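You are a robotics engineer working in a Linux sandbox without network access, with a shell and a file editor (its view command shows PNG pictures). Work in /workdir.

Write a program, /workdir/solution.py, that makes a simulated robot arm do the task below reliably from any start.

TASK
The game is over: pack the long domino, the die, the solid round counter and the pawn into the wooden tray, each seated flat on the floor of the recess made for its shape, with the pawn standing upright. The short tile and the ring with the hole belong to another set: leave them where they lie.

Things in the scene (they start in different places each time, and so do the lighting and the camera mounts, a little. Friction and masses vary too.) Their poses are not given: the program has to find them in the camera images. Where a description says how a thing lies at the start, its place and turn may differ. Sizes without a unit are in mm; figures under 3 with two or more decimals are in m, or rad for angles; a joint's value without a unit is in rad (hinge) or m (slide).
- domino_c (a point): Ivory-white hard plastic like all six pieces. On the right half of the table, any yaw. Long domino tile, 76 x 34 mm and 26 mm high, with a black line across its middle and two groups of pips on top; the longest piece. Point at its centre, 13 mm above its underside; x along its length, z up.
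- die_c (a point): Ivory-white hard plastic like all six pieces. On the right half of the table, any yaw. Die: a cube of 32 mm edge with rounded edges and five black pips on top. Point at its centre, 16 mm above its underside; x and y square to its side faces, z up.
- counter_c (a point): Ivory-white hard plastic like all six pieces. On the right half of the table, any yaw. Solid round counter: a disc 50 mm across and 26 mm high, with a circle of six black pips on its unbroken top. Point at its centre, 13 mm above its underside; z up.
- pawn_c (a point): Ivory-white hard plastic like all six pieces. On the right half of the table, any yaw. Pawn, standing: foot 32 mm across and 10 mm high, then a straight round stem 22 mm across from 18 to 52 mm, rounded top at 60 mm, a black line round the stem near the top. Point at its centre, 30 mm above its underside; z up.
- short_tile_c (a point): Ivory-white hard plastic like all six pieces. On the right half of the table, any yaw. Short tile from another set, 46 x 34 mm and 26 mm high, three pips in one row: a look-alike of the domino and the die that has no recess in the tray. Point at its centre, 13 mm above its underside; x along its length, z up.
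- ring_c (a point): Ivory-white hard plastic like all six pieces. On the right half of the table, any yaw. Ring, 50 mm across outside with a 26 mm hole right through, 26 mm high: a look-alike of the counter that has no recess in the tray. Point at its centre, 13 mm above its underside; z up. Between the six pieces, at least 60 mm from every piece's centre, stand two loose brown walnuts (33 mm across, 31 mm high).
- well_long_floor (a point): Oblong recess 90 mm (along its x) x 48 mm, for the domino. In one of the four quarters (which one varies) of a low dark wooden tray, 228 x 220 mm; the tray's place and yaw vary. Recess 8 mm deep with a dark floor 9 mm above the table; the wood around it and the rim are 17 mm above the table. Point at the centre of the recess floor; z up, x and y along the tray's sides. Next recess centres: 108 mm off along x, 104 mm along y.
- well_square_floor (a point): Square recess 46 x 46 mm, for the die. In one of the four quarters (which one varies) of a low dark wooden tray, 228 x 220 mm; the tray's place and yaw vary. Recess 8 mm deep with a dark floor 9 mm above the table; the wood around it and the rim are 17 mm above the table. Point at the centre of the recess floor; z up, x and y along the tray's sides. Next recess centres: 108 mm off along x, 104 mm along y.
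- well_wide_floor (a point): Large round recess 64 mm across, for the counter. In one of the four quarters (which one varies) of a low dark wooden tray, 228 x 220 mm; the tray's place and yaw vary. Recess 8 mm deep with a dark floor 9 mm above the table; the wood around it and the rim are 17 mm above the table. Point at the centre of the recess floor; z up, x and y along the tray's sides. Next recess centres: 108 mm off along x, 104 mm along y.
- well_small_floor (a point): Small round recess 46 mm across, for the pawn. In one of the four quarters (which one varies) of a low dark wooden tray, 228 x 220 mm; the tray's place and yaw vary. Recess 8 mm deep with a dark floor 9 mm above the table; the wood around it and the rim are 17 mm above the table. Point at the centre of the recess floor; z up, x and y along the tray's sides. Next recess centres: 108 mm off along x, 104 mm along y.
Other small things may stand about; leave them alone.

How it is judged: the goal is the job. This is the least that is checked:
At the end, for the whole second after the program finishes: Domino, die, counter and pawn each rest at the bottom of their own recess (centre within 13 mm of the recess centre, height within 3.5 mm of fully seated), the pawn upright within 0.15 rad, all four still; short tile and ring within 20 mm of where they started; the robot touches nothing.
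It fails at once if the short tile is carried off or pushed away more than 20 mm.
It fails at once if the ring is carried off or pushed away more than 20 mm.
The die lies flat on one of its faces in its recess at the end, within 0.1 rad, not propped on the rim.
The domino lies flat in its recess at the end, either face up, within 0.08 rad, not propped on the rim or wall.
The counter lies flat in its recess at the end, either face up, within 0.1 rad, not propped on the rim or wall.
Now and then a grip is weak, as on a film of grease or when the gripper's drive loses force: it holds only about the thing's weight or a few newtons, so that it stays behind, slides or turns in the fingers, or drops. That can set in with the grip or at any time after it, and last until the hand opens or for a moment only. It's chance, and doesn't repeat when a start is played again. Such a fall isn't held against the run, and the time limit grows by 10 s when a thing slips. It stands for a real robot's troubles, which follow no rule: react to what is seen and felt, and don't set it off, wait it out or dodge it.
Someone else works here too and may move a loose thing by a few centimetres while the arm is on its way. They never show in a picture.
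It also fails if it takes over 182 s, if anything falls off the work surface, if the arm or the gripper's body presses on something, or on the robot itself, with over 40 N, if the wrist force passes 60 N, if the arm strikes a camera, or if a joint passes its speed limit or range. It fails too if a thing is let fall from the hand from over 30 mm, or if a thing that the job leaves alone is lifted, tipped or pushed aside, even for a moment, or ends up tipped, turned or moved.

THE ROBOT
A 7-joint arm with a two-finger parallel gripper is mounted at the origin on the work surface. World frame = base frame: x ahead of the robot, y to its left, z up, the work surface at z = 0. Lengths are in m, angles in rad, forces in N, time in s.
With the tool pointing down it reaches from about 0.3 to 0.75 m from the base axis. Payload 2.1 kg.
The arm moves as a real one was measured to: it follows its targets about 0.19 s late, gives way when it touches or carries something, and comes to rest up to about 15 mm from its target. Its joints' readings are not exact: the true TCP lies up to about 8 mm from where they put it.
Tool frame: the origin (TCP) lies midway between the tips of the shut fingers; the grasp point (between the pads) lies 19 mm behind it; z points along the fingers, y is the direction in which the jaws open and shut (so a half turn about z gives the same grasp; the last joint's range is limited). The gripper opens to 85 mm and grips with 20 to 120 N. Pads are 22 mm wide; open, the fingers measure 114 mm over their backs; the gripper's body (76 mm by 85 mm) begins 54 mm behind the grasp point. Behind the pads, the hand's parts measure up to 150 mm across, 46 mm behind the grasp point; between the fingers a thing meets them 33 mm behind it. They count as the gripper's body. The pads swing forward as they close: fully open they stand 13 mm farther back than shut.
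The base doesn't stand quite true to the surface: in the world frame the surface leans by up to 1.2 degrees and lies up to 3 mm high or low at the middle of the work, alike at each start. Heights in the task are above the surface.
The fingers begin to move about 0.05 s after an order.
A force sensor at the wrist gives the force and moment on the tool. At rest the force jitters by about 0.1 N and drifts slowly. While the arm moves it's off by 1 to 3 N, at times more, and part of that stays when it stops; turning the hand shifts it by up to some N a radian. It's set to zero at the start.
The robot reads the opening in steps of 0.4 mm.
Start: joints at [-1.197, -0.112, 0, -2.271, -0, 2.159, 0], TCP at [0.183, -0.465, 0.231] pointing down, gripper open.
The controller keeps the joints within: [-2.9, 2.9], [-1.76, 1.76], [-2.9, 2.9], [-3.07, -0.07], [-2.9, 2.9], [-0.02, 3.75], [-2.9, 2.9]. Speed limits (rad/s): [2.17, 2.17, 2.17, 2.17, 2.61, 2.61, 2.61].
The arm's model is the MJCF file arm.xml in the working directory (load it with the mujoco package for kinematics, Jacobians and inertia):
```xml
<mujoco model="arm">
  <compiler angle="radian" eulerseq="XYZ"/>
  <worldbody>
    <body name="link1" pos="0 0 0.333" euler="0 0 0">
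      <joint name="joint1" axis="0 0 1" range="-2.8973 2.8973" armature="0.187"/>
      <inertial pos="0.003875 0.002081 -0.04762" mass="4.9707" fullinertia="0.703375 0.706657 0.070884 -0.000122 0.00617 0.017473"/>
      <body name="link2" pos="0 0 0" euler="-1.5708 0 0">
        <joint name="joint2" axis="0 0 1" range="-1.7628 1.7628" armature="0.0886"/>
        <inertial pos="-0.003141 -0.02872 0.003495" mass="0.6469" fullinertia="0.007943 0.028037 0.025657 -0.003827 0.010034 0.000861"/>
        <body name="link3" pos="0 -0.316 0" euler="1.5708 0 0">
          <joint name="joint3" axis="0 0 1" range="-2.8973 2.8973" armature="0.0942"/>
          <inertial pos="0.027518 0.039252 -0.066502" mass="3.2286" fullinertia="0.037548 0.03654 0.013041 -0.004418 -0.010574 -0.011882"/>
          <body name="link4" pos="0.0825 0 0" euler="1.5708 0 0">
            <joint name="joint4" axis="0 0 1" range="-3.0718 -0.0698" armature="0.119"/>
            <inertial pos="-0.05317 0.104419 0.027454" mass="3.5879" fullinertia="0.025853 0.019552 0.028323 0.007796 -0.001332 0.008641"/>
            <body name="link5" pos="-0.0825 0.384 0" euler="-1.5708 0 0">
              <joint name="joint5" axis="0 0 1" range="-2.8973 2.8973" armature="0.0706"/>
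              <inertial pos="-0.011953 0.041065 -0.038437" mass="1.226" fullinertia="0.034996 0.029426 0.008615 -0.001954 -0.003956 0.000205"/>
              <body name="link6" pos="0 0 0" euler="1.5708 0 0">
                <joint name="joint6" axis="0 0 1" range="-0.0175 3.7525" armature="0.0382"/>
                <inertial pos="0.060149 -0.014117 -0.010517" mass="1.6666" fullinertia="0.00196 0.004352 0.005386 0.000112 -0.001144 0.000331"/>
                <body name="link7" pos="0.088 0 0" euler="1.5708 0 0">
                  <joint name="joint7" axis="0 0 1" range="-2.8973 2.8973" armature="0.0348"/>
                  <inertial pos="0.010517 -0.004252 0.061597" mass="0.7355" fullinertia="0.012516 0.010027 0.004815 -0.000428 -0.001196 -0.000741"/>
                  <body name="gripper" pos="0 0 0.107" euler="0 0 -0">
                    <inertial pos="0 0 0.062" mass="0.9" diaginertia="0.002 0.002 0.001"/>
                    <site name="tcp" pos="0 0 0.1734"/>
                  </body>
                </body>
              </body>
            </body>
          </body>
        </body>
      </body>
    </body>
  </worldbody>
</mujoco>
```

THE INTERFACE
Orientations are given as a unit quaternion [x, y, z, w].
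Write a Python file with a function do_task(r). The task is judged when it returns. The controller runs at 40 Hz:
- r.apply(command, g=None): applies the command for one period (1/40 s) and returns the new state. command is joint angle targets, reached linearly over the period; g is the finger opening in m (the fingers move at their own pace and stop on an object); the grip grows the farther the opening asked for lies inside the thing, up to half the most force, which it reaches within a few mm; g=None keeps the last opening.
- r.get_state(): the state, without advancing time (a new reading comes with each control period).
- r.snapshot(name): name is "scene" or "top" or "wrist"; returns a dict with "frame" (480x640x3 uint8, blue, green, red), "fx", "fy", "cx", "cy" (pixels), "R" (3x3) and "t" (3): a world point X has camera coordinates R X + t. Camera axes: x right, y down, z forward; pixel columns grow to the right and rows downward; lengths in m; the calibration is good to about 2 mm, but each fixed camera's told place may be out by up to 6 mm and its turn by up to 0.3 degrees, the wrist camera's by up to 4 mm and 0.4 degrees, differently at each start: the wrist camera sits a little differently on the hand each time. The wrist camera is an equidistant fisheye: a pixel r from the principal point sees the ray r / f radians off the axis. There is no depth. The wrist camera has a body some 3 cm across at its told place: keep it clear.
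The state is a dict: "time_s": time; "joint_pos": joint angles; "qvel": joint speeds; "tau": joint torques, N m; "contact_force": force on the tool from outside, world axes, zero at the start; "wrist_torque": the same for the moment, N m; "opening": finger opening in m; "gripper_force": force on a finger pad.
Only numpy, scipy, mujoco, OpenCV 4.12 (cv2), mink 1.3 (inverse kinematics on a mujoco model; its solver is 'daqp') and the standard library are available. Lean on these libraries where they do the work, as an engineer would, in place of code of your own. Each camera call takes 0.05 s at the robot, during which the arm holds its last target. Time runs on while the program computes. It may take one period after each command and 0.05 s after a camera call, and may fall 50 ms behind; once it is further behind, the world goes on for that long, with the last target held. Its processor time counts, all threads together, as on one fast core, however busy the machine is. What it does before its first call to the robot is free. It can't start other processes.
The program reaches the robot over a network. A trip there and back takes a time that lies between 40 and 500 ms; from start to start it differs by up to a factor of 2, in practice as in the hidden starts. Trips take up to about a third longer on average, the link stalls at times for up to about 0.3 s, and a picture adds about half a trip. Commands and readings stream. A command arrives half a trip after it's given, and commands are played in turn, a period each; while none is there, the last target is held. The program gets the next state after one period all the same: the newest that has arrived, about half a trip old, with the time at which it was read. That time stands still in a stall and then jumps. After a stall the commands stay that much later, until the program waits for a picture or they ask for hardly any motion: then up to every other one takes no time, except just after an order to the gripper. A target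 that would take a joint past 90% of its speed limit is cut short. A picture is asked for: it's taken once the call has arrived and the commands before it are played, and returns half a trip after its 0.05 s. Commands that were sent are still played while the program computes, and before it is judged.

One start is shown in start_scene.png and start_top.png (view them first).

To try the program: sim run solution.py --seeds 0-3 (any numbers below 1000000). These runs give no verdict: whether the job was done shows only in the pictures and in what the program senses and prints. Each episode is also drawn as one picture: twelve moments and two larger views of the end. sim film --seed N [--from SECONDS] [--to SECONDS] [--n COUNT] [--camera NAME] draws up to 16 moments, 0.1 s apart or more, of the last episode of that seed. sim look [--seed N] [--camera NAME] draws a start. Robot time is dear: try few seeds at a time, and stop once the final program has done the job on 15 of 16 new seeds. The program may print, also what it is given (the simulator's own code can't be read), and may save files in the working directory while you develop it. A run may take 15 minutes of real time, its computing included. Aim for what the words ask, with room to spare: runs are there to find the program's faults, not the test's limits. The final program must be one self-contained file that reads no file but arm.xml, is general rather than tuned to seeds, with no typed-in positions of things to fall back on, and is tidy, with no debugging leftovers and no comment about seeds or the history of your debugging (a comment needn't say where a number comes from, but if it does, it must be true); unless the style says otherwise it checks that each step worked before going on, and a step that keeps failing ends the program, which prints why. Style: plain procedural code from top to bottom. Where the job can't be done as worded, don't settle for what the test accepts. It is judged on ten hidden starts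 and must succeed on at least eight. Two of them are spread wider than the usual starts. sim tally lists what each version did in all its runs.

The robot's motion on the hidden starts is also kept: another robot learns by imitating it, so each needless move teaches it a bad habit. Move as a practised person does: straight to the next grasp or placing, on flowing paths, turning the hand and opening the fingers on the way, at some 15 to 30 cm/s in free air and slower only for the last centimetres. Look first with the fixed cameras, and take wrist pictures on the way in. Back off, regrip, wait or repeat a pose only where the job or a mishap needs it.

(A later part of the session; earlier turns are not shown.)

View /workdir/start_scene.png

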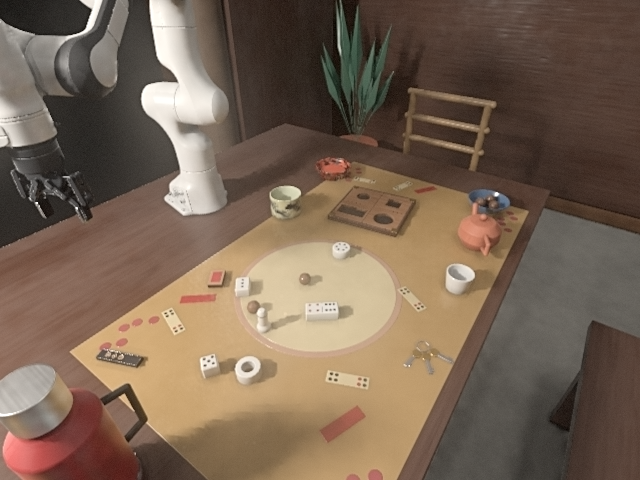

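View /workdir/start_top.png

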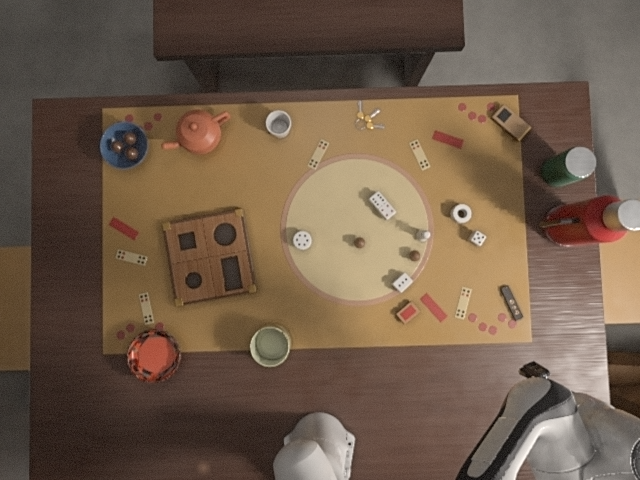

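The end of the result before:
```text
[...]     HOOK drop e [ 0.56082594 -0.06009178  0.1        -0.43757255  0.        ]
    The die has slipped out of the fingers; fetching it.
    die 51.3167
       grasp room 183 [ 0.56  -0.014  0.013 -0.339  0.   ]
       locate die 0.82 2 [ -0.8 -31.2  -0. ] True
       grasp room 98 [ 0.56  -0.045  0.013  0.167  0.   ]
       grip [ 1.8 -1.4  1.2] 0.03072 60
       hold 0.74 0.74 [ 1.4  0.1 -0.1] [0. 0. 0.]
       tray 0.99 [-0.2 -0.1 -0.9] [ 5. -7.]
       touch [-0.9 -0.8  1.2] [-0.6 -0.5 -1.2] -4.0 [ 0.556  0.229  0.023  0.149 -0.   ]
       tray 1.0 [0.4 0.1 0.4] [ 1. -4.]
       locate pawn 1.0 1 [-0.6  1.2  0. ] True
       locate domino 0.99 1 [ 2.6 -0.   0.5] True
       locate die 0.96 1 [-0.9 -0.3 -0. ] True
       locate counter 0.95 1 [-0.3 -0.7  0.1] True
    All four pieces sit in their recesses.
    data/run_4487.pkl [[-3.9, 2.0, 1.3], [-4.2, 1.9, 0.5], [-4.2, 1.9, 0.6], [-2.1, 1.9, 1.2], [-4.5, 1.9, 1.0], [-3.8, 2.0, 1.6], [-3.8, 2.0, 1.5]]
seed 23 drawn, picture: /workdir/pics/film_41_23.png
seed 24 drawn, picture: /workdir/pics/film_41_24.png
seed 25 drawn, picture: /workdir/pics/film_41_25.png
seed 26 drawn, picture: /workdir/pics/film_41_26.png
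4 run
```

```bash
cd /workdir && ls; wc -l solution.py; cat solution.py | sed -n 1,480p
```

```bash
cd /workdir && sed -n '481,1000p' solution.py
```

```text
arm.xml
data
dev
pics
solution.py
start_scene.png
start_top.png
1048 solution.py
"""Pack the domino, the die, the counter and the pawn into their recesses in the tray.

The fixed cameras say roughly where everything is. One wrist picture on the way down to each
grasp and each placing says it exactly: the known outlines are fitted to the edges in it.
The arm is a soft spring with friction, so its targets lead the wanted path by the stretch
that this spring needs. A piece is let go when the wrist feels the floor of the recess.

Poses are 4x4 matrices. A "stance" of the hand is the array (x, y, z, yaw, lean) of the TCP.
"""
import itertools
from types import SimpleNamespace

import cv2
import mink
import mujoco
import numpy as np
from scipy.optimize import least_squares, linear_sum_assignment
from scipy.spatial import cKDTree

cv2.setNumThreads(1)

# Length, width and height of the pieces; length and width of their recesses.
SIZE = {"pawn": (0.032, 0.032, 0.060), "domino": (0.076, 0.034, 0.026), "die": (0.032, 0.032, 0.032),
        "counter": (0.050, 0.050, 0.026), "tile": (0.046, 0.034, 0.026), "ring": (0.050, 0.050, 0.026)}
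WELL = {"pawn": (0.046, 0.046), "domino": (0.090, 0.048), "die": (0.046, 0.046), "counter": (0.064, 0.064)}
ROUND = ("pawn", "counter", "ring")
EDGE_RADIUS = {"domino": 0.0023, "die": 0.003, "counter": 0.002, "tile": 0.0023, "ring": 0.002}
WALNUT_RADIUS = 0.0165

# The tray: heights above the table, recess centres, outer size, and size within the dark border.
FLOOR_Z, WOOD_Z = 0.009, 0.017
QUARTERS = np.array([[1, 1], [-1, 1], [-1, -1], [1, -1]]) * [0.054, 0.052]
TRAY_SIZE, WOOD_SIZE = (0.228, 0.220), (0.216, 0.208)

# The hand. TIP_HEIGHT is how far above a piece's underside the finger tips hold it.
PAD_WIDTH, FINGER_THICKNESS, FULL_OPENING = 0.022, 0.0145, 0.085
TIP_HEIGHT = {"pawn": 0.024, "domino": 0.0125, "die": 0.014, "counter": 0.0125}

# The arm's springs and dampers (in the joints, and at the flange), its joints' friction and the
# steady torques they need, as fitted to recorded motion.
JOINT_SPRING, FLANGE_SPRING = np.array([40, 30, 50, 25, 35, 25, 10]), np.repeat([400, 15], 3)
JOINT_DAMPER, FLANGE_DAMPER = np.array([4, 6, 5, 5, 3, 2, 1]), np.repeat([37, 2], 3)
FRICTION = np.array([0.83, 1.03, 0.70, 0.68, 0.50, 0.72, 0.31])
STEADY_TORQUE = np.array([-0.07, -0.95, 0, 0.70, 0, 0.13, -0.03])

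# How far the true hand drifts from where its joints put it, outward and to the left, per metre
# of descent, as measured with the wrist camera.
DESCENT_DRIFT = np.array([0.017, -0.018, 0])

PERIOD = 1 / 40
SPEED, TURN_SPEED, TOUCH_SPEED = 0.28, 1.4, 0.025
LOOK_HEIGHT, SEARCH_HEIGHT = 0.10, 0.18
TRIES = 4


class GiveUp(Exception):
    """A step keeps failing."""


# ---------------------------------------------------------------- geometry

def pose(position, turn=np.eye(3)):
    T = np.eye(4)
    T[:3, :3], T[:3, 3] = turn, position
    return T


def turn_about(axis, angle):
    return cv2.Rodrigues(np.eye(3)["xyz".index(axis)] * angle)[0]


def transform(T, points):
    return points @ T[:3, :3].T + T[:3, 3]


def yaw_of(T):
    return np.arctan2(T[1, 0], T[0, 0])


def wrap(angle, period=2 * np.pi):
    return (angle + period / 2) % period - period / 2


def hand_pose(stance):
    return pose(stance[:3], turn_about("z", stance[3]) @ turn_about("y", stance[4]) @ np.diag([1, -1, -1]))


def circle(radius, z, count=24):
    a = np.arange(count) * 2 * np.pi / count
    return np.c_[radius * np.cos(a), radius * np.sin(a), np.full(count, z)]


def rectangle(length, width, z):
    return np.c_[np.sign(QUARTERS) * [length / 2, width / 2], np.full(4, z)]


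def along(loop, spacing):
    """Evenly spaced points on a closed polygon, and the tangents there."""
    sides = np.roll(loop, -1, 0) - loop
    ends = np.cumsum(np.linalg.norm(sides, axis=1))
    s = np.arange(spacing / 2, ends[-1], spacing)
    i = np.searchsorted(ends, s)
    tangents = sides[i] / np.linalg.norm(sides[i], axis=1, keepdims=True)
    return loop[i] + sides[i] - tangents * (ends[i] - s)[:, None], tangents


def rounded_slice(name, angle):
    """The upper level section of a piece, at an angle (0: side, pi/2: top) round its rounded edge."""
    (length, width, height), radius = SIZE[name], EDGE_RADIUS[name]
    z, bulge = height / 2 - radius * (1 - np.sin(angle)), radius * np.cos(angle)
    if name in ROUND:
        return circle(length / 2 - radius + bulge, z)
    return (rectangle(length - 2 * radius, width - 2 * radius, z)[:, None] + circle(bulge, 0, 8)).reshape(-1, 3)


def convex_parts(name):
    """A piece as the corners of its convex parts, about its centre."""
    if name == "pawn":
        foot = [(0.0145, -0.030), (0.016, -0.0285), (0.016, -0.020), (0.011, -0.012)]
        stem = [(0.011, -0.012), (0.011, 0.019), (0.0085, 0.026), (0.0065, 0.030)]
        return [np.vstack([circle(radius, z) for radius, z in profile]) for profile in (foot, stem)]
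    upper = np.vstack([rounded_slice(name, angle) for angle in np.radians([0, 30, 60, 90])])
    return [np.vstack([upper, upper * [1, 1, -1]])]


PARTS = {name: convex_parts(name) for name in SIZE}


def footprint(name, T):
    """Points round the ground that a piece covers."""
    corners = transform(T, np.vstack(PARTS[name]))[:, :2]
    return along(corners[cv2.convexHull(np.float32(corners), returnPoints=False)[:, 0]], 0.003)[0]


def table_height(xy):
    """The table's height in the arm's frame, as measured by touch and sight: the base doesn't stand true."""
    return 0.0015 - 0.011 * (xy[0] - 0.5) - 0.0037 * xy[1]


def pad_retreat(opening):
    """How far the finger tips stand behind the TCP, as they swing on an arc."""
    return np.interp(opening, [0, 0.02, 0.035, 0.05, 0.07, 0.085], [0, 0.0009, 0.0024, 0.0046, 0.0088, 0.013])


# ---------------------------------------------------------------- pictures

def prepare(shot, fisheye):
    """A picture's camera model, and the white-balanced maps that the looking is done in."""
    smooth = cv2.GaussianBlur(shot["frame"].astype(np.float32), (0, 0), 0.8) + 2
    few = smooth[::4, ::4].reshape(-1, 3)
    white = few[(few.min(1) > 0.82 * few.max(1)) & (few[:, 1] > 0.8 * np.percentile(few[:, 1], 95))]
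    gains = white.mean() / white.mean(0) if len(white) > 30 else np.ones(3, np.float32)
    blue, green, red = (channel * gain for channel, gain in zip(cv2.split(smooth), gains))
    light = 0.114 * blue + 0.587 * green + 0.299 * red
    grey = cv2.min(blue, cv2.min(green, red)) / cv2.max(blue, cv2.max(green, red))
    return SimpleNamespace(
        R=np.array(shot["R"]), eye=-np.array(shot["R"]).T @ shot["t"], fisheye=fisheye,
        focal=np.array([shot["fx"], shot["fy"]]), centre=np.array([shot["cx"], shot["cy"]]),
        light=light, red=red, grey=grey, white=np.minimum(grey, 0.35 + light / 200),
        yellow=(green - blue) / np.maximum(red - blue, 1), clear=np.ones(red.shape, np.uint8))


def project(pic, points):
    c = (points - pic.eye) @ pic.R.T
    if not pic.fisheye:
        return c[:, :2] / c[:, 2:] * pic.focal + pic.centre
    off_axis = np.hypot(c[:, :1], c[:, 1:2]) + 1e-12
    return c[:, :2] * np.arctan2(off_axis, c[:, 2:]) / off_axis * pic.focal + pic.centre


def on_plane(pic, pixels, z):
    """Where the rays through some pixels meet the level plane at height z."""
    u = (np.reshape(pixels, (-1, 2)) - pic.centre) / pic.focal
    angle = np.linalg.norm(u, axis=1, keepdims=True)
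    rays = np.c_[u * np.sinc(angle / np.pi), np.cos(angle)] if pic.fisheye else np.c_[u, np.ones(len(u))]
    rays = rays @ pic.R
    return pic.eye + rays * (z - pic.eye[2]) / np.minimum(rays[:, 2:], -1e-3)


def sample(image, pixels):
    """An image's values at a list or a grid of pixels; zero outside it."""
    values = cv2.remap(image, np.float32(pixels if pixels.ndim == 3 else pixels[None]), None, cv2.INTER_LINEAR)
    return values.reshape(pixels.shape[:-1])


def blobs(mask, least):
    """Outer contours of those patches in a mask that cover at least so many pixels."""
    contours = cv2.findContours(np.uint8(mask), cv2.RETR_EXTERNAL, cv2.CHAIN_APPROX_NONE)[0]
    return [c[:, 0] for c in contours if cv2.contourArea(c) >= least]


def opened(mask, width):
    """A mask without its parts that are narrower than so many pixels."""
    return cv2.morphologyEx(np.uint8(mask), cv2.MORPH_OPEN, np.ones((width, width), np.uint8))


def pixels_within(contour):
    """Pixels inside a contour, thinned out if there are many."""
    x, y, w, h = cv2.boundingRect(np.int32(contour))
    patch = cv2.fillPoly(np.zeros((h, w), np.uint8), [np.int32(contour) - [x, y]], 1)
    pixels = np.argwhere(patch)[:, ::-1] + [x, y]
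    return pixels[::len(pixels) // 1500 + 1]


def hide(pic, points, margin=5):
    """Leave what lies behind the convex hull of some points out of all looking."""
    hull = cv2.convexHull(np.int32(project(pic, points)))
    cv2.fillConvexPoly(pic.clear, hull, 0)
    cv2.polylines(pic.clear, [hull], True, 0, 2 * margin)


def describe(pic, contour, z):
    """Place, size and looks of a patch that lies at height z."""
    centre, size, angle = cv2.minAreaRect(np.float32(on_plane(pic, contour, z)[:, :2] * 1000))
    inside, xy = pixels_within(contour), np.array(centre) / 1000
    grey, light = sample(pic.grey, inside), sample(pic.light, inside)
    fringe = sample(pic.light, inside[:, None] + 2 * np.sign(QUARTERS))
    core = np.argsort(np.linalg.norm(on_plane(pic, inside, z)[:, :2] - xy, axis=1))[:len(inside) // 7 + 1]
    (darkest, brightest), greyest = np.percentile(fringe, [5, 95]), np.percentile(grey, 80)
    return SimpleNamespace(
        xy=xy, size=np.sort(size)[::-1] / 1000, yaw=np.radians(angle) + np.pi / 2 * (size[1] > size[0]),
        pixel=inside.mean(0), light=np.median(light), grey=greyest,
        contrast=1 - darkest / (brightest + 1), hole=np.mean(grey[core] < greyest - 0.1))


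def ground_level(pic, image):
    """What an image with values up to 255 would show without the small things in it."""
    small = np.uint8(np.clip(cv2.resize(image, None, fx=1 / 4, fy=1 / 4, interpolation=cv2.INTER_AREA), 0, 255))
    return cv2.resize(cv2.medianBlur(small, 55 if pic.fisheye else 13), image.shape[::-1]).astype(np.float32)


def within_reach(xy):
    return xy[0] > 0.15 and 0.26 < np.hypot(*xy) < 0.80


def on_tray(tray, xy):
    return np.all(np.abs(transform(np.linalg.inv(tray), np.r_[xy, 0])[:2]) < np.array(TRAY_SIZE) / 2)


def white_patches(pic):
    """Patches that are bright, and greyer than the ground around them."""
    bright = pic.light > (75 if pic.fisheye else 100)
    peak = cv2.dilate(pic.grey * bright, np.ones((11, 11), np.uint8))
    least = np.maximum(np.maximum(0.80, peak - 0.13), 0.35 + 0.65 / 255 * ground_level(pic, 255 * pic.grey))
    mask = (pic.grey > least) & (pic.clear > 0)
    contours = blobs(opened(mask & bright, 5), 400) if pic.fisheye else blobs(mask, 4)
    patches = [describe(pic, c, 0.026) for c in contours]
    return [p for p in patches if within_reach(p.xy) and (pic.fisheye or p.light > 105 and p.contrast > 0.15)]


def find_walnuts(pic, tray):
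    """Centres of the round, dark, brown things. From afar only their middles look brown."""
    brown = (np.abs(pic.yellow - 0.34) < 0.18) & (pic.grey < 0.8) & (pic.light < 0.8 * ground_level(pic, pic.light))
    filled = cv2.fillPoly(np.zeros_like(pic.clear), blobs(brown, 10), 1) & pic.clear
    patches = [describe(pic, c, 0.016) for c in blobs(opened(filled, 25 if pic.fisheye else 4), 10)]
    return [p.xy for p in patches if within_reach(p.xy) and not on_tray(tray, p.xy)
            and 0.55 * p.size[0] < p.size[1] and p.size[0] < 0.046]


def find_clutter(pic):
    """Points round the other things that may stand near the pieces: cups, and boxes with a red label."""
    labels = [describe(pic, c, 0.015) for c in blobs((pic.yellow < 0.2) & (pic.grey < 0.6), 30)]
    things = [(p, 0.016) for p in labels if 0.026 < p.size[0] < 0.055]
    things += [(p, 0.005) for p in white_patches(pic) if p.size[1] > 0.058]
    return np.vstack([np.zeros((0, 2))] + [
        transform(pose(np.r_[p.xy, 0], turn_about("z", p.yaw)), along(rectangle(*p.size + rim, 0), 0.004)[0])[:, :2]
        for p, rim in things])


# ---------------------------------------------------------------- fitting outlines to edges

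def white_inside(pic, lines):
    """Edge strength along lines of pixels that run outward from a white piece."""
    white, light = sample(pic.white, lines), sample(pic.light, lines)
    return (np.tanh(np.maximum(-np.gradient(white, axis=1), 0) / 0.04) * 2
            + np.abs(np.gradient(light, axis=1)) / (0.08 * light.max(axis=1, keepdims=True) + 2))


def dark_inside(pic, lines):
    """Edge strength along lines of pixels that run outward from something dark."""
    light = sample(pic.light, lines)
    return np.gradient(light, axis=1) / (0.08 * light.max(axis=1, keepdims=True) + 1)


def in_picture(pic, T, points, tangents):
    """Pixels and outward normals of an outline that runs anticlockwise as the camera sees it."""
    pixels = project(pic, transform(T, points))
    ahead = project(pic, transform(T, points + 1e-4 * tangents)) - pixels
    return pixels, np.c_[-ahead[:, 1], ahead[:, 0]] / np.linalg.norm(ahead, axis=1, keepdims=True)


def slide(pic, T, outline, image, reach, stride):
    """Slide an outline over an image, looking for higher values inside it than outside.

    Returns the best score and the pose, moved level, that gives it.
    """
    pixels, normals = in_picture(pic, T, *outline(T))
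    every = max(len(pixels) // 50, 1)
    pixels, normals = pixels[::every], normals[::every] * stride
    steps = np.arange(-reach, reach + 1, stride)
    shifts = np.stack(np.meshgrid(steps, steps), -1).reshape(-1, 1, 2)
    inner, outer = shifts + pixels - normals, shifts + pixels + normals
    seen = sample(pic.clear, inner) & sample(pic.clear, outer)
    scores = np.mean(np.clip(sample(image, inner) - sample(image, outer), -0.3, 1) * seen, axis=1)
    middle = project(pic, T[None, :3, 3])[0]
    before, after = on_plane(pic, [middle, middle + shifts[scores.argmax(), 0]], T[2, 3])
    return scores.max(), pose(T[:3, 3] + after - before, T[:3, :3])


def fit_edges(pic, start, outline, strength, slack, reaches, axes=np.eye(3)):
    """Move a pose until its outline lies on edges in the picture.

    slack is how far the pose is likely to be out along and about the given axes (0: not at all),
    and reaches are the widths of the search, in pixels, in each round.
    Returns the share of the visible outline that has an edge under it, and the pose.
    """
    slack = np.array(slack, float)
    free = np.flatnonzero(slack)

    def moved(x):
        step = np.zeros(6)
        step[free] = x * slack[free]
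        return pose(start[:3, 3] + axes @ step[:3], cv2.Rodrigues(axes @ step[3:])[0] @ start[:3, :3])

    def misses(x):
        return np.sum((project(pic, transform(moved(x), points)) - found) * normals, axis=1)

    def residuals(x):
        miss = misses(x)
        return np.r_[weight * miss / np.hypot(1, miss / max(reach / 2.5, 1)), 2 * x]

    x = np.zeros(len(free))
    for reach in reaches:
        points, tangents = outline(moved(x))
        pixels, normals = in_picture(pic, moved(x), points, tangents)
        offsets = np.arange(-reach - 1, reach + 2)
        lines = pixels[:, None] + offsets[:, None] * normals[:, None]
        seen = sample(pic.clear, lines).min(axis=1) > 0
        if seen.sum() < 12:
            return 0.0, start
        points, pixels, normals = points[seen], pixels[seen], normals[seen]
        edge = strength(pic, lines[seen])
        best = 1 + np.argmax((edge * (1 - 0.4 * (offsets / reach) ** 2))[:, 1:-1], axis=1)
        before, peak, after = (edge[np.arange(len(best)), best + k] for k in (-1, 0, 1))
        shift = offsets[best] + np.clip((after - before) / 2 / np.maximum(2 * peak - before - after, 1e-6), -1, 1)
        found, weight = pixels + shift[:, None] * normals, np.clip(peak, 0, 1)
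        x = least_squares(residuals, x, method="lm", max_nfev=30, ftol=1e-3).x
    return np.sum(weight * (np.abs(misses(x)) < 1.5)) / max(len(weight), 0.5 * len(seen)), moved(x)


def hull_loop(pic, T, corners):
    """Those corners of a convex body that form its outline, anticlockwise as the camera sees it."""
    pixels = np.float32(project(pic, transform(T, corners)))
    return corners[cv2.convexHull(pixels, clockwise=True, returnPoints=False)[:, 0]]


def top_face(name, T):
    """Corners of the face of a piece that points most nearly up, with its rounded edges."""
    corners, axis = PARTS[name][-1], np.argmax(np.abs(T[2, :3]))
    height = corners[:, axis] * np.sign(T[2, axis])
    return corners[height > (0 if name in ROUND and axis != 2 else height.max() - 1.1 * EDGE_RADIUS.get(name, 0.008))]


def piece_outline(pic, name, T):
    """Points and tangents of a piece's silhouette and of the rim of its top face."""
    loops = [hull_loop(pic, T, part) for part in PARTS[name]]
    if name != "pawn":
        loops.append(hull_loop(pic, T, top_face(name, T)))
    outlines = [along(loop, 0.003) for loop in loops]
    if name == "pawn":
        for i, other in enumerate(loops[::-1]):
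            cover = np.float32(project(pic, transform(T, other)))
            pixels = project(pic, transform(T, outlines[i][0]))
            bare = [cv2.pointPolygonTest(cover, pixel, False) < 0 for pixel in pixels]
            outlines[i] = [a[bare] for a in outlines[i]]
    return [np.vstack(a) for a in zip(*outlines)]


def tray_outline(pic, layout, T):
    """The tray's edges that are dark on one side: its border, and the recess rims that hide their walls."""
    eye = transform(np.linalg.inv(T), pic.eye)
    points, tangents = along(rectangle(*WOOD_SIZE, WOOD_Z)[::-1], 0.006)
    off_corners = np.max(np.array(WOOD_SIZE) / 2 - np.abs(points[:, :2]), axis=1) > 0.018
    outlines = [(points[off_corners], tangents[off_corners])]
    for name, centre in layout.items():
        rim = circle(WELL[name][0] / 2, WOOD_Z, 48) if name in ROUND else rectangle(*WELL[name], WOOD_Z)
        points, tangents = along(rim + np.r_[centre, 0], 0.003)
        hiding = np.cross(tangents, eye - points)[:, 2] < 0.01
        outlines.append((points[hiding], tangents[hiding]))
    return [np.vstack(a) for a in zip(*outlines)]


def pad_outline(opening):
    """The free edges of the two finger pads, in the tool frame."""
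    x, z, points, tangents = PAD_WIDTH / 2, -pad_retreat(opening), [], []
    for side in (1, -1):
        y = side * opening / 2
        corners = np.array([[-x, y + side * 0.005, z], [-x, y, z], [x, y, z], [x, y, z - 0.020]])[::side]
        for a, b in zip(corners, corners[1:]):
            points.append(np.linspace(a, b, 12)[2:-2])
            tangents.append(np.tile((a - b) / np.linalg.norm(b - a), (8, 1)))
    return np.vstack(points), np.vstack(tangents)


# ---------------------------------------------------------------- the view from the fixed cameras

def find_tray(pic):
    """The tray's pose, and the centre of each piece's recess in the tray's frame."""
    around = cv2.morphologyEx(pic.red, cv2.MORPH_CLOSE, np.ones((33, 33), np.uint8))
    dark = (pic.red < 0.72 * around) | ((pic.red < 0.9 * around) & (pic.grey > 0.75))
    wells = [describe(pic, c, WOOD_Z) for c in blobs(opened(dark, 7), 100)]
    wells = [w for w in wells if within_reach(w.xy) and w.size[0] < 0.11]
    guesses = []
    for oblong, quarter in itertools.product([w for w in wells if w.size[0] > 1.4 * w.size[1]], range(4)):
        turn = turn_about("z", oblong.yaw)
        places = oblong.xy + (QUARTERS - QUARTERS[quarter]) @ turn[:2, :2].T
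        gaps, nearest = cKDTree([w.xy for w in wells]).query(places)
        if gaps.sum() < 0.06:
            guesses.append((gaps.sum(), pose(np.r_[places.mean(0), table_height(places.mean(0))], turn), quarter, nearest))
    if not guesses:
        return None
    _, start, oblong, nearest = min(guesses, key=lambda guess: guess[0])
    wide, *small = sorted(set(range(4)) - {oblong}, key=lambda i: -wells[nearest[i]].size.prod())
    fits = []
    for square, round_ in (small, small[::-1]):
        layout = dict(zip(("domino", "counter", "die", "pawn"), QUARTERS[[oblong, wide, square, round_]]))
        _, T = fit_edges(pic, start, lambda T: tray_outline(pic, layout, T), dark_inside,
                         [0.01, 0.01, 0, 0, 0, 0.1], (4, 3))
        corners = transform(T, np.r_[layout["die"], 0] + rectangle(0.036, 0.036, WOOD_Z))
        fits.append((sample(pic.red, project(pic, corners)).mean(), T, layout))
    return min(fits, key=lambda fit: fit[0])[1:]


def unlikeness(top, scene, patch, name):
    """How badly a patch in the top picture suits a piece that lies as the task describes."""
    size, tolerance = ((0.024, 0.018), 0.015) if name == "pawn" else (SIZE[name][:2], 0.006)
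    from_side = project(scene, on_plane(top, patch.pixel, SIZE[name][2] - 0.008)) + np.mgrid[-6:7, -6:7].T
    return (np.abs(patch.size - size).sum() / tolerance
            + 3 * (name != "pawn") * abs(patch.hole - (name == "ring"))
            + max(0.93 - patch.grey, 0) / 0.05 + max(165 - patch.light, 0) / 20
            + min(max(0.9 - sample(scene.grey, from_side).max(), 0) / 0.04, 4))


def find_pieces(top, scene):
    """Poses of the six pieces."""
    patches = white_patches(top)
    cost = [[unlikeness(top, scene, patch, name) for patch in patches] for name in SIZE]
    found = {}
    for i, j in zip(*linear_sum_assignment(cost)):
        name, patch = list(SIZE)[i], patches[j]
        xy = on_plane(top, patch.pixel, 0.045)[0, :2] if name == "pawn" else patch.xy
        found[name] = pose(np.r_[xy, table_height(xy) + SIZE[name][2] / 2], turn_about("z", patch.yaw))
    return found


def survey(r):
    """What lies where. The shift is what the wrist camera later adds to the top camera's places."""
    for _ in range(TRIES):
        top, scene = prepare(r.snapshot("top"), False), prepare(r.snapshot("scene"), False)
        tray, pieces = find_tray(top), find_pieces(top, scene)
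        if tray and len(pieces) == len(SIZE):
            return SimpleNamespace(tray=tray[0], layout=tray[1], pieces=pieces, walnuts=find_walnuts(top, tray[0]),
                                   clutter=find_clutter(top), shift=np.zeros(2), felt_seated={})
    raise GiveUp("the fixed cameras don't show the tray and the six pieces")


# ---------------------------------------------------------------- moving the arm

def start_arm(r):
    model = mujoco.MjModel.from_xml_path("arm.xml")
    posture = mink.PostureTask(model, cost=[0, 0, 0.05, 0, 0, 0, 0])
    posture.set_target(np.zeros(7))
    arm = SimpleNamespace(
        r=r, model=model, data=mujoco.MjData(model), ik=mink.Configuration(model),
        tasks=[mink.FrameTask("tcp", "site", position_cost=1, orientation_cost=1), posture],
        state=r.get_state(), speed=np.zeros(7), sense=np.zeros(7), grip=FULL_OPENING, mounts=[])
    q = arm.state["joint_pos"]
    arm.ik.update(q)
    arm.stance = np.r_[felt_pose(arm)[:3, 3], q[0] - q[6], 0]
    shot = r.snapshot("wrist")
```

```text
    arm.camera_from_tool = pose(shot["t"], shot["R"]) @ felt_pose(arm)
    return arm


def felt_pose(arm):
    """The hand's pose by the newest joint readings."""
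    arm.data.qpos[:] = arm.state["joint_pos"]
    mujoco.mj_kinematics(arm.model, arm.data)
    return pose(arm.data.site("tcp").xpos, arm.data.site("tcp").xmat.reshape(3, 3))


def solve_joints(arm, ik, stance):
    arm.tasks[0].set_target(mink.SE3.from_matrix(hand_pose(stance)))
    for _ in range(2):
        ik.integrate_inplace(mink.solve_ik(ik, arm.tasks, 1.0, "daqp", damping=1e-5), 1.0)
    return ik.q


def step(arm, stance):
    """One period toward a stance, with the spring stretched to beat inertia, damping and friction."""
    before = arm.ik.q
    q = solve_joints(arm, arm.ik, stance)
    speed = (q - before) / PERIOD
    arm.sense += (np.sign(speed) - arm.sense) * (1 - np.exp(-np.abs(q - before) / 0.001))
    arm.data.qpos[:] = q
    mujoco.mj_forward(arm.model, arm.data)
    J, inertial = np.zeros((6, 7)), np.zeros(7)
    mujoco.mj_jacBody(arm.model, arm.data, J[:3], J[3:], arm.model.body("gripper").id)
    mujoco.mj_mulM(arm.model, arm.data, inertial, np.clip((speed - arm.speed) / PERIOD, -5, 5))
    torque = (inertial + (np.diag(JOINT_DAMPER) + J.T * FLANGE_DAMPER @ J) @ speed
              + FRICTION * arm.sense + STEADY_TORQUE)
    stretch = np.linalg.solve(np.diag(JOINT_SPRING) + J.T * FLANGE_SPRING @ J, torque)
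    arm.stance, arm.speed = np.array(stance), speed
    arm.state = arm.r.apply(np.clip(q + stretch, *arm.model.jnt_range.T), arm.grip)


def leg(change, speed=SPEED, ease=0.45):
    """A change of stance, period by period: at a steady speed, easing in and out."""
    time = max(np.linalg.norm(change[:3]) / speed, (abs(change[3]) + 2 * abs(change[4])) / TURN_SPEED)
    pace = np.convolve(np.ones(max(round(time / PERIOD), 4)), np.hanning(round(ease / PERIOD) + 2)[1:-1])
    return np.outer(np.cumsum(pace) / pace.sum(), change)


def blend(start, *legs):
    """The path that results from overlapping legs, each given with the period in which it begins."""
    periods = np.arange(max(begin + len(moves) for begin, moves in legs))
    return start + sum(moves[np.clip(periods - begin, 0, len(moves) - 1)] * (periods >= begin)[:, None]
                       for begin, moves in legs)


def up(height):
    return np.array([0, 0, height, 0, 0])


def follow(arm, path, stop=None):
    """Follow a path. If the stop test comes true, brake along the path and return False."""
    for i, stance in enumerate(path):
        step(arm, stance)
        if stop and stop():
            periods = int(np.clip(np.abs(arm.speed).max() * 25, 2, 12))
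            for at in i + np.cumsum(np.linspace(1, 0, periods + 1)[1:]):
                step(arm, np.array([np.interp(at, np.arange(len(path)), column) for column in path.T]))
            return False
    return True


def wait_for(arm, test, longest):
    for _ in range(round(longest / PERIOD)):
        if test():
            return True
        step(arm, arm.stance)
    return False


def travel(arm, goal, opening=None, stop=None):
    """Rise clear of things, sweep across and sink to the goal, all in one curve."""
    start = arm.stance
    top = max(start[2], goal[2])
    rise, across, sink = leg(up(top - start[2]), 0.2, 0.35), leg((goal - start) * [1, 1, 0, 1, 1]), leg(up(goal[2] - top), 0.15)
    clear = int(np.argmax(start[2] + rise[:, 2] >= min(start[2] + 0.025, 0.06, top) - 1e-6))
    path = blend(start, (0, rise), (clear, across), (max(clear + len(across) - len(sink), 0), sink))
    periods = itertools.count()

    def on_the_way():
        if opening and next(periods) == min(clear + 8, len(path) - 1):
            arm.grip = opening
        return stop and stop()

    return follow(arm, path, on_the_way)


def way_down(start, goal, creep):
    """Line up over the goal early in the descent, and creep the last bit of the way to it."""
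    across = leg((goal - start) * [1, 1, 0, 1, 1], 0.1, 0.3)
    fast = leg(up(goal[2] + creep - start[2]), 0.16, 0.4)
    begin = max(len(across) - len(fast) // 2 - 2, 0)
    slow = leg(up(-creep), TOUCH_SPEED, 0.15)
    return blend(start, (0, across), (begin, fast), (begin + len(fast) - 10, slow))


def feels(arm, force):
    """A test for an upward push on the hand, beyond what it feels now, in two readings running."""
    rest, pushes = arm.state["contact_force"][2], {}

    def test():
        pushes[arm.state["time_s"]] = arm.state["contact_force"][2] - rest
        return len(pushes) > 1 and min(list(pushes.values())[-2:]) > force

    return test


def resting_yaw(arm, xy):
    """The yaw that the hand has at a place if it goes there without turning the last joint."""
    return arm.stance[3] + np.arctan2(xy[1], xy[0]) - np.arctan2(arm.stance[1], arm.stance[0])


def nearest_yaw(arm, xy, yaw, period):
    """Of the equivalent yaws, the one that takes the least turn of the last joint and keeps it well in range."""
    bearing = np.arctan2(xy[1], xy[0])
    joints = wrap(bearing - yaw + np.arange(0, 2 * np.pi - 0.01, period))
    cost = (np.abs(bearing - joints - resting_yaw(arm, xy)) + 2 * np.maximum(np.abs(joints) - 1.9, 0)
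            + 100 * (np.abs(joints) > 2.7))
    return bearing - joints[cost.argmin()]


def can_reach(arm, stance):
    """Whether the arm can go smoothly to a stance, from above, with its joints well in range."""
    ik, above = mink.Configuration(arm.model, arm.ik.q), np.r_[stance[:2], LOOK_HEIGHT, stance[3], 0]
    low, high = arm.model.jnt_range.T + np.array([[0.1], [-0.1]])
    for between in np.vstack([np.linspace(arm.stance, above, 12), np.linspace(above, stance, 8)]):
        before, q = ik.q, solve_joints(arm, ik, between)
        if np.any((q < low) | (q > high)) or q[3] > -0.8 or np.abs(q - before).max() > 0.7:
            return False
    return True


# ---------------------------------------------------------------- the view from the wrist

def wrist_picture(arm, calibrate=False):
    """A wrist picture with the hand masked out. The open pads show how the camera really sits."""
    pic = prepare(arm.r.snapshot("wrist"), True)
    arm.state = arm.r.get_state()
    x, y, z = arm.stance[:3]
    pic.eye = pic.eye - turn_about("z", np.arctan2(y, x)) @ DESCENT_DRIFT * (z - WOOD_Z)
    pic.hand, opening = pose(pic.eye, pic.R.T) @ arm.camera_from_tool, arm.state["opening"]
    axes = pic.hand[:3, :3]
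    if calibrate:
        pads = pad_outline(opening)
        _, T = slide(pic, pic.hand, lambda T: pads, -np.log(pic.light) / 0.6, 16, 2)
        score, T = fit_edges(pic, T, lambda T: pads, dark_inside, [0.004, 0.004, 0.004, 0, 0, 0], (6, 4, 3), axes)
        error = axes.T @ (pic.hand[:3, 3] - T[:3, 3])
        if score > 0.5 and np.abs(error).max() < 0.007:
            arm.mounts.append(error)
    if arm.mounts:
        pic.eye = pic.eye + axes @ np.median(arm.mounts, axis=0)
    tip, y = -pad_retreat(opening), opening / 2
    blocks = [(0.011, (y, y + 0.008), (tip, tip - 0.038)), (0.011, (y + 0.008, y + 0.015), (tip - 0.016, tip - 0.045)),
              (0.013, (y + 0.002, y + 0.045), (tip - 0.040, -0.1)), (0.014, (0, 0.05), (-0.076, -0.1))]
    for side, (x, ys, zs) in itertools.product((1, -1), blocks):
        hide(pic, transform(pic.hand, np.array(list(itertools.product((-x, x), side * np.array(ys), zs)))))
    return pic


def is_upright(name, T):
    return name == "die" or abs(T[2, 2]) > 0.75


def resting_poses(name, xy, tray):
    """The ways in which a piece can lie at a place, the one it starts in first."""
    ground = table_height(xy) + (WOOD_Z - 0.003 if on_tray(tray, xy) else 0)
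    ways = [(SIZE[name][2] / 2, np.eye(3))]
    if name == "pawn":
        ways.append((0.0135, turn_about("x", np.pi / 2 + 0.12)))
    elif name in ("domino", "counter"):
        ways.append((SIZE[name][1] / 2, turn_about("x", np.pi / 2)))
    return [pose(np.r_[xy, ground + height], turn) for height, turn in ways]


def match_piece(pic, name, start, any_yaw):
    """Fit a piece near a pose. Returns the score and the pose."""
    def outline(T):
        return piece_outline(pic, name, T)

    turns = name not in ROUND or not is_upright(name, start)
    span = {"die": np.pi / 2, "pawn": 2 * np.pi}.get(name, np.pi) if turns and any_yaw else 0.1
    image = pic.white / 0.12
    _, T = max((slide(pic, pose(start[:3, 3], turn_about("z", a) @ start[:3, :3]), outline, image, 27, 3)
                for a in np.arange(0, span, np.pi / 14)), key=lambda found: found[0])
    score, T = fit_edges(pic, T, outline, white_inside, [0.01, 0.01, 0.0007, 0, 0, 0.2 * turns], (6, 3))
    return score - misfit(pic, name, T), T


def misfit(pic, name, T):
    """Evidence against a fitted piece: colour on its top face, or its white going on beyond its outline."""
    rim = project(pic, transform(T, along(hull_loop(pic, T, np.vstack(PARTS[name])), 0.003)[0]))
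    outward = rim - rim.mean(0)
    beyond = rim + 7 * outward / np.linalg.norm(outward, axis=1, keepdims=True)
    face = project(pic, transform(T, hull_loop(pic, T, top_face(name, T))))
    inside = pixels_within(face.mean(0) + (0.5 if name in ROUND else 0.85) * (face - face.mean(0)))
    inside, beyond = (p[sample(pic.clear, p) > 0] for p in (inside, beyond))
    if not len(inside) or not len(beyond):
        return 1.0
    grey = sample(pic.grey, inside)
    level, light = np.percentile(grey, 75), np.percentile(sample(pic.light, inside), 75)
    coloured = 0 if name == "ring" else np.mean(grey < max(level - 0.13, 0.8))
    spill = np.mean((sample(pic.grey, beyond) > level - 0.04) & (np.abs(sample(pic.light, beyond) / light - 1) < 0.1))
    return 2 * max(coloured - 0.1 * (name != "counter"), 0) + 2 * spill


def locate(pic, world, name, expected, seeds):
    """A piece's pose: as expected, or else lying any way at one of the seed places. None if it isn't seen."""
    fits = [match_piece(pic, name, expected, False)]
    for xy in sorted(seeds, key=lambda xy: np.linalg.norm(xy - expected[:2, 3])):
        for start in resting_poses(name, xy, world.tray):
            if max(score for score, _ in fits) < (0.7 if np.linalg.norm(xy - expected[:2, 3]) < 0.04 else 0.58):
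                score, T = match_piece(pic, name, start, True)
                surprises = (np.linalg.norm((T - expected)[:2, 3]) > 0.03, not is_upright(name, T))
                fits.append((score - 0.07 * sum(surprises), T))
    score, T = max(fits, key=lambda fit: fit[0])
    print("   locate", name, round(score, 2), len(fits), np.round((T - expected)[:3, 3] * 1000, 1), is_upright(name, T))  # DEV
    return T if score > 0.5 else None


def update_table(pic, world, name):
    """Take the places of a piece and of its neighbours from a wrist picture. Returns whether it was seen."""
    patches, seen = [p.xy for p in white_patches(pic)], {}
    centre = world.pieces[name][:2, 3]
    for other in sorted(world.pieces, key=lambda other: other != name):
        expected = world.pieces[other]
        if np.linalg.norm(expected[:2, 3] - centre) < 0.14:
            seeds = [xy for xy in patches if np.linalg.norm(xy - expected[:2, 3]) < (0.3 if other == name else 0.065)
                     and all(np.linalg.norm(xy - T[:2, 3]) > 0.02 for T in seen.values())]
            T = locate(pic, world, other, expected, seeds)
            if T is not None and all(np.linalg.norm((T - taken)[:2, 3]) > 0.02 for taken in seen.values()):
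                seen[other] = T
                centre = seen.get(name, world.pieces[name])[:2, 3]
    shifts = [(T - world.pieces[other])[:2, 3] for other, T in seen.items()]
    shifts = [shift for shift in shifts if np.linalg.norm(shift) < 0.028]
    if shifts and not world.shift.any():
        world.shift = np.median(shifts, axis=0)
        for T in [world.tray, *world.pieces.values()]:
            T[:2, 3] += world.shift
        world.walnuts, world.clutter = [xy + world.shift for xy in world.walnuts], world.clutter + world.shift
    world.pieces.update(seen)
    fresh = find_walnuts(pic, world.tray)
    world.walnuts = fresh + [xy for xy in world.walnuts if all(np.linalg.norm(xy - new) > 0.03 for new in fresh)]
    return name in seen


def update_tray(pic, world):
    """Take the tray's pose from a wrist picture. Returns whether it was seen."""
    def outline(T):
        return tray_outline(pic, world.layout, T)

    image = -np.log(pic.red) / 0.4
    for turns, reach in (([0], 40), (np.arange(-5, 6) * 0.05, 120)):
        starts = [pose(world.tray[:3, 3], turn_about("z", yaw_of(world.tray) + turn)) for turn in turns]
        _, T = max((slide(pic, start, outline, image, reach, 4) for start in starts), key=lambda found: found[0])
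        score, T = fit_edges(pic, T, outline, dark_inside, [0.01, 0.01, 0.005, 0.01, 0.01, 0.05], (9, 5, 3))
        print("   tray", round(score, 2), np.round((T - world.tray)[:3, 3] * 1000, 1), np.round(T[2, :2] * 1000))  # DEV
        if score > 0.6:
            world.tray = T
            return True
    return False


def refine_hold(pic, name, hold):
    """A held piece's pose in the tool frame, in case it has slid, or turned about the axis of the pinch."""
    def fit(start, slack, reaches):
        return fit_edges(pic, pic.hand @ start, lambda T: piece_outline(pic, name, T), white_inside,
                         slack, reaches, pic.hand[:3, :3])

    score, T = fit(hold, [0.002, 0.0005, 0.0005, 0, 0, 0], (9, 5, 3))
    first = score  # DEV
    if score < 0.5:
        pinch = np.array([0, 0, -0.008])
        starts = [pose(pinch + [0, 0, slid], turn_about("y", turned)) @ pose(-pinch) @ hold
                  for slid, turned in itertools.product((0, 0.007), (-0.45, -0.2, 0, 0.2, 0.45))]
        other, slipped = max((fit(start, [0.004, 0.0005, 0.004, 0, 0.1, 0], (12, 6, 3)) for start in starts),
                             key=lambda found: found[0])
        corners = np.vstack(PARTS[name])
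        moved = np.linalg.norm(transform(slipped, corners) - transform(T, corners), axis=1).max()
        if other > max(score + 0.25, 0.58) and moved > 0.005:
            score, T = other, slipped
    seen = np.linalg.inv(pic.hand) @ T
    print("   hold", round(first, 2), round(score, 2), np.round((seen - hold)[:3, 3] * 1000, 1), np.round(cv2.Rodrigues(seen[:3, :3] @ hold[:3, :3].T)[0].ravel(), 3))  # DEV
    return seen if score > 0.4 else hold


# ---------------------------------------------------------------- choosing grasps and placings

def finger_room(points, stance, width):
    """The free gap beside a piece, on the tighter of the two sides where the fingers come down."""
    x, y = ((points - stance[:2]) @ turn_about("z", stance[3])[:2, :2]).T
    overhang = 0.012 * np.tan(stance[4])
    aside = np.maximum(np.abs(x - overhang) - abs(overhang) - PAD_WIDTH / 2 - 0.002, 0)
    return np.min(np.maximum(np.abs(y) - width / 2, 0) + 3 * aside, initial=1)


def grasp_options(arm, name, T):
    """Stances that grasp a piece, and the width that they grip.

    A piece that has fallen on its side is taken with the hand leaning toward its top, so that
    leaning the other way stands it up.
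    """
    length, width, height = SIZE[name]
    width = 0.022 if name == "pawn" else width
    if not is_upright(name, T):
        width, options = length if name == "domino" else width, []
        for top in [T[:3, 2]] if name == "pawn" else [T[:3, 2], -T[:3, 2]]:
            tip = T[:3, 3] + top * (0.002 if name == "pawn" else 0.006)
            heading = np.arctan2(top[1], top[0])
            for yaw, lean in ((heading + np.pi, -0.6), (heading, 0.85)):
                stance = np.r_[tip, arm.stance[3] + wrap(yaw - arm.stance[3]), lean]
                stance[:3] += hand_pose(stance)[:3, 2] * pad_retreat(width)
                options += [stance + [0, 0, 0, turn, 0] for turn in (0, -2 * np.pi, 2 * np.pi)]
        return [stance for stance in options if can_reach(arm, stance)], width
    z = T[2, 3] - height / 2 + TIP_HEIGHT[name] - pad_retreat(width)
    yaws = {"domino": [yaw_of(T)], "die": yaw_of(T) + np.array([0, np.pi / 2])}.get(
        name, resting_yaw(arm, T[:2, 3]) + np.arange(24) * np.pi / 24)
    offsets = (0, -0.007, 0.007, -0.014, 0.014) if name == "domino" else (0,)
    return [np.r_[T[:2, 3] + offset * T[:2, 0], z, nearest_yaw(arm, T[:2, 3], yaw, np.pi), 0]
            for yaw, offset in itertools.product(yaws, offsets)], width


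def neighbours(world, name):
    """Points round the other pieces and the walnuts."""
    return np.vstack([footprint(other, T) for other, T in world.pieces.items() if other != name]
                     + [xy + circle(WALNUT_RADIUS, 0)[:, :2] for xy in world.walnuts])


def plan_grasp(arm, world, name):
    """The grasp that keeps clear of the neighbours with little turning: stance, width and opening."""
    T, solid = world.pieces[name], neighbours(world, name)
    if not on_tray(world.tray, T[:2, 3]):
        solid = np.vstack([solid, transform(world.tray, along(rectangle(*TRAY_SIZE, 0), 0.004)[0])[:, :2]])
    options, width = grasp_options(arm, name, T)
    if not options:
        raise GiveUp(f"the {name} has fallen over where the hand can't stand it up")

    def merit(stance):
        room, loose_room = (min(finger_room(points, stance, width), 0.034) for points in (solid, world.clutter))
        return (room + 0.4 * loose_room - 0.003 * abs(stance[3] - resting_yaw(arm, stance))
                - 0.2 * np.linalg.norm(stance[:2] - T[:2, 3]) - 0.01 * stance[4])

    stance = max(options, key=merit)
    margin = np.clip((finger_room(solid, stance, width) - FINGER_THICKNESS) / 2, 0.005, 0.010)
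    print("   grasp room", round(finger_room(solid, stance, width) * 1000), np.round(stance, 3))  # DEV
    return stance, width, min(width + 2 * margin, FULL_OPENING)


def plan_placing(arm, world, name, hold):
    """The stance in which the held piece stands upright in the middle of its recess."""
    seat = transform(world.tray, np.r_[world.layout[name], FLOOR_Z + SIZE[name][2] / 2])
    upward = hold[:3, 2] if name == "pawn" else -np.sign(hold[2, 2]) * hold[:3, 2]
    lean = np.arctan2(-upward[0], -upward[2])
    lean *= abs(lean) > 0.1
    period = np.pi / 24 if name in ROUND else np.pi / 2 if name == "die" else np.pi
    square = resting_yaw(arm, seat) if name in ROUND else yaw_of(world.tray) + np.pi / 2 * (abs(hold[1, 0]) > 0.7)

    def stance_at(yaw):
        return np.r_[seat - transform(hand_pose(np.r_[0, 0, 0, yaw, lean]), hold[:3, 3]), yaw, lean]

    if abs(lean) < 0.5:
        return stance_at(nearest_yaw(arm, seat, square, period))
    others = np.vstack([neighbours(world, name), world.clutter]) - seat[:2]

    def cost(yaw):
        x, y = np.sign(lean) * (others @ turn_about("z", yaw)[:2, :2]).T
        return abs(yaw - arm.stance[3]) + 10 * np.any((x > 0) & (x < 0.17) & (np.abs(y) < 0.075))

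    first = nearest_yaw(arm, seat, square, period)
    for yaw in sorted(first + np.arange(-2 * np.pi, 2 * np.pi, max(period, np.pi / 8)), key=cost):
        if can_reach(arm, stance_at(yaw)):
            return stance_at(yaw)
    raise GiveUp(f"the hand can't stand the {name} up in its recess")


# ---------------------------------------------------------------- the job

def look_stance(stance, name):
    """The upright stance above a grasp or a placing from which the wrist picture is taken."""
    return np.r_[stance[:2], LOOK_HEIGHT + 0.015 * (name == "pawn"), stance[3], 0]


def search(arm, world, name):
    """Find a piece that isn't where it was thought to be, from the white patches in a top picture."""
    last, tried = world.pieces[name][:2, 3], []
    for _ in range(TRIES):
        known = [T[:2, 3] for other, T in world.pieces.items() if other != name]
        patches = [p.xy + world.shift for p in white_patches(prepare(arm.r.snapshot("top"), False))
                   if 0.012 < p.size[0] < 0.09 and p.size[1] < 0.058 and p.grey > 0.86]
        places = sorted(patches, key=lambda xy: np.linalg.norm(xy - last)
                        + any(np.linalg.norm(xy - place) < 0.025 for place in known))
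        places = [xy for xy in [last] + places if all(np.linalg.norm(xy - place) > 0.06 for place in tried)]
        if not places:
            break
        tried.append(places[0])
        world.pieces[name] = resting_poses(name, places[0], world.tray)[0]
        travel(arm, np.r_[places[0], SEARCH_HEIGHT, resting_yaw(arm, places[0]), 0], opening=0.07)
        if update_table(wrist_picture(arm), world, name):
            return
    raise GiveUp(f"the {name} can't be found")


def close_on(arm, width, opening):
    """Close the fingers on a piece, again if the grip feels weak. Returns whether they have it."""
    for _ in range(TRIES):
        arm.grip = width - 0.012
        wait_for(arm, lambda: arm.state["opening"] < width + 0.003 or arm.state["gripper_force"] > 15, 1.5)
        firm = wait_for(arm, lambda: arm.state["gripper_force"] > 15, 0.4)
        if firm or abs(arm.state["opening"] - width) > 0.004:
            return firm and abs(arm.state["opening"] - width) < 0.005
        print("The grip is weak; gripping again.")
        release(arm, opening)
    return False


def release(arm, opening):
    """Open the fingers. If their tips jam against something, close them a little and lift them clear."""
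    for _ in range(TRIES):
        arm.grip = opening
        if wait_for(arm, lambda: arm.state["opening"] > opening - 0.008 and arm.state["gripper_force"] < 1, 1.2):
            return
        arm.grip = max(arm.state["opening"] - 0.003, 0)
        follow(arm, arm.stance + leg(up(0.007), 0.02, 0.3))
    raise GiveUp("the fingers don't open")


def pick(arm, world, name):
    """Grasp a piece. Returns its pose in the tool frame and the width gripped, or None if that fails."""
    grasp, width, opening = plan_grasp(arm, world, name)
    for _ in range(TRIES):
        travel(arm, look_stance(grasp, name), opening=max(opening, 0.05))
        if not update_table(wrist_picture(arm, calibrate=True), world, name):
            search(arm, world, name)
        grasp, width, opening = plan_grasp(arm, world, name)
        if np.linalg.norm(grasp[:2] - arm.stance[:2]) < 0.06 and arm.stance[2] < SEARCH_HEIGHT - 0.01:
            break
    arm.grip = opening
    if not follow(arm, way_down(arm.stance, grasp, 0.002), feels(arm, 8)):
        return None
    gripped = close_on(arm, width, opening)
    hand = felt_pose(arm)
    print("   grip", np.round((hand[:3, 3] - grasp[:3]) * 1000, 1), arm.state["opening"], round(arm.state["gripper_force"]))  # DEV
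    if not gripped or hand[2, 3] > grasp[2] + 0.006:
        release(arm, opening)
        return None
    # The fingers centre the piece and square it to their pads.
    T = world.pieces[name]
    if name in ROUND and is_upright(name, T):
        hold = np.linalg.inv(hand) @ T
    else:
        squared = turn_about("z", wrap(yaw_of(hand) - yaw_of(T), np.pi / 2)) @ T[:3, :3]
        hold = np.linalg.inv(hand) @ pose(T[:3, 3], squared)
    hold[1, 3] = 0
    return hold, width


def set_down(arm, world, goal, width, lost):
    """Lower the held piece until it lands.

    It is pressed down only a little, and the finger tips stay above the wood: in a weak grip the
    piece slides up them, and tips that enter the recess jam in it as they open.
    """
    touches, bumps = feels(arm, 2), feels(arm, 8)

    def landed():
        light, hard, height = touches(), bumps(), felt_pose(arm)[2, 3] - goal[2]
        return lost() or hard or height < (0.010 if light else 0.0015)

    wood = transform(world.tray, np.r_[transform(np.linalg.inv(world.tray), goal[:3])[:2], WOOD_Z])[2]
    lowest = wood + 0.0015 + PAD_WIDTH / 2 * abs(np.sin(goal[4])) - pad_retreat(width) * np.cos(goal[4])
    if follow(arm, way_down(arm.stance, goal + up(max(-0.004, lowest - goal[2])), 0.009), landed):
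        wait_for(arm, landed, 0.8)


def place(arm, world, name, hold, width):
    """Carry the held piece to its recess and leave it there. Returns False if it is lost on the way."""
    def lost():
        if arm.state["opening"] < width - 0.007:
            return True
        world.pieces[name] = felt_pose(arm) @ hold
        return False

    for _ in range(TRIES):
        travel(arm, look_stance(plan_placing(arm, world, name, hold), name), stop=lost)
        pic = None if lost() else wrist_picture(arm)
        if lost():
            return False
        hold = refine_hold(pic, name, hold)
        hide(pic, transform(pic.hand @ hold, np.vstack(PARTS[name])))
        if not update_tray(pic, world):
            continue
        goal = plan_placing(arm, world, name, hold)
        set_down(arm, world, goal, width, lost)
        if lost():
            return False
        off = felt_pose(arm)[:3, 3] - goal[:3]
        print("   touch", np.round(off * 1000, 1), np.round(arm.state["contact_force"], 1), round((arm.stance - goal)[2] * 1000, 1), np.round(goal, 3))  # DEV
        if off[2] > 0.018 or off[2] > 0.005 and np.linalg.norm(off[:2]) > 0.004:
            print(f"The {name} has landed beside its recess; lifting it again.")
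            continue
        world.felt_seated[name] = off[2] < 0.004
        arm.grip = min(width + 0.016, FULL_OPENING)
        follow(arm, arm.stance + leg(up(max(goal[2] - arm.stance[2], 0)), 0.05, 0.1))
        release(arm, arm.grip)
        world.pieces[name] = seat_of(world, name)
        return True
    raise GiveUp(f"the {name} won't go into its recess")


def seat_of(world, name):
    return world.tray @ pose(np.r_[world.layout[name], FLOOR_Z + SIZE[name][2] / 2])


def pack(arm, world, name):
    for _ in range(TRIES + 1):
        print(name, arm.state["time_s"])  # DEV
        held = pick(arm, world, name)
```

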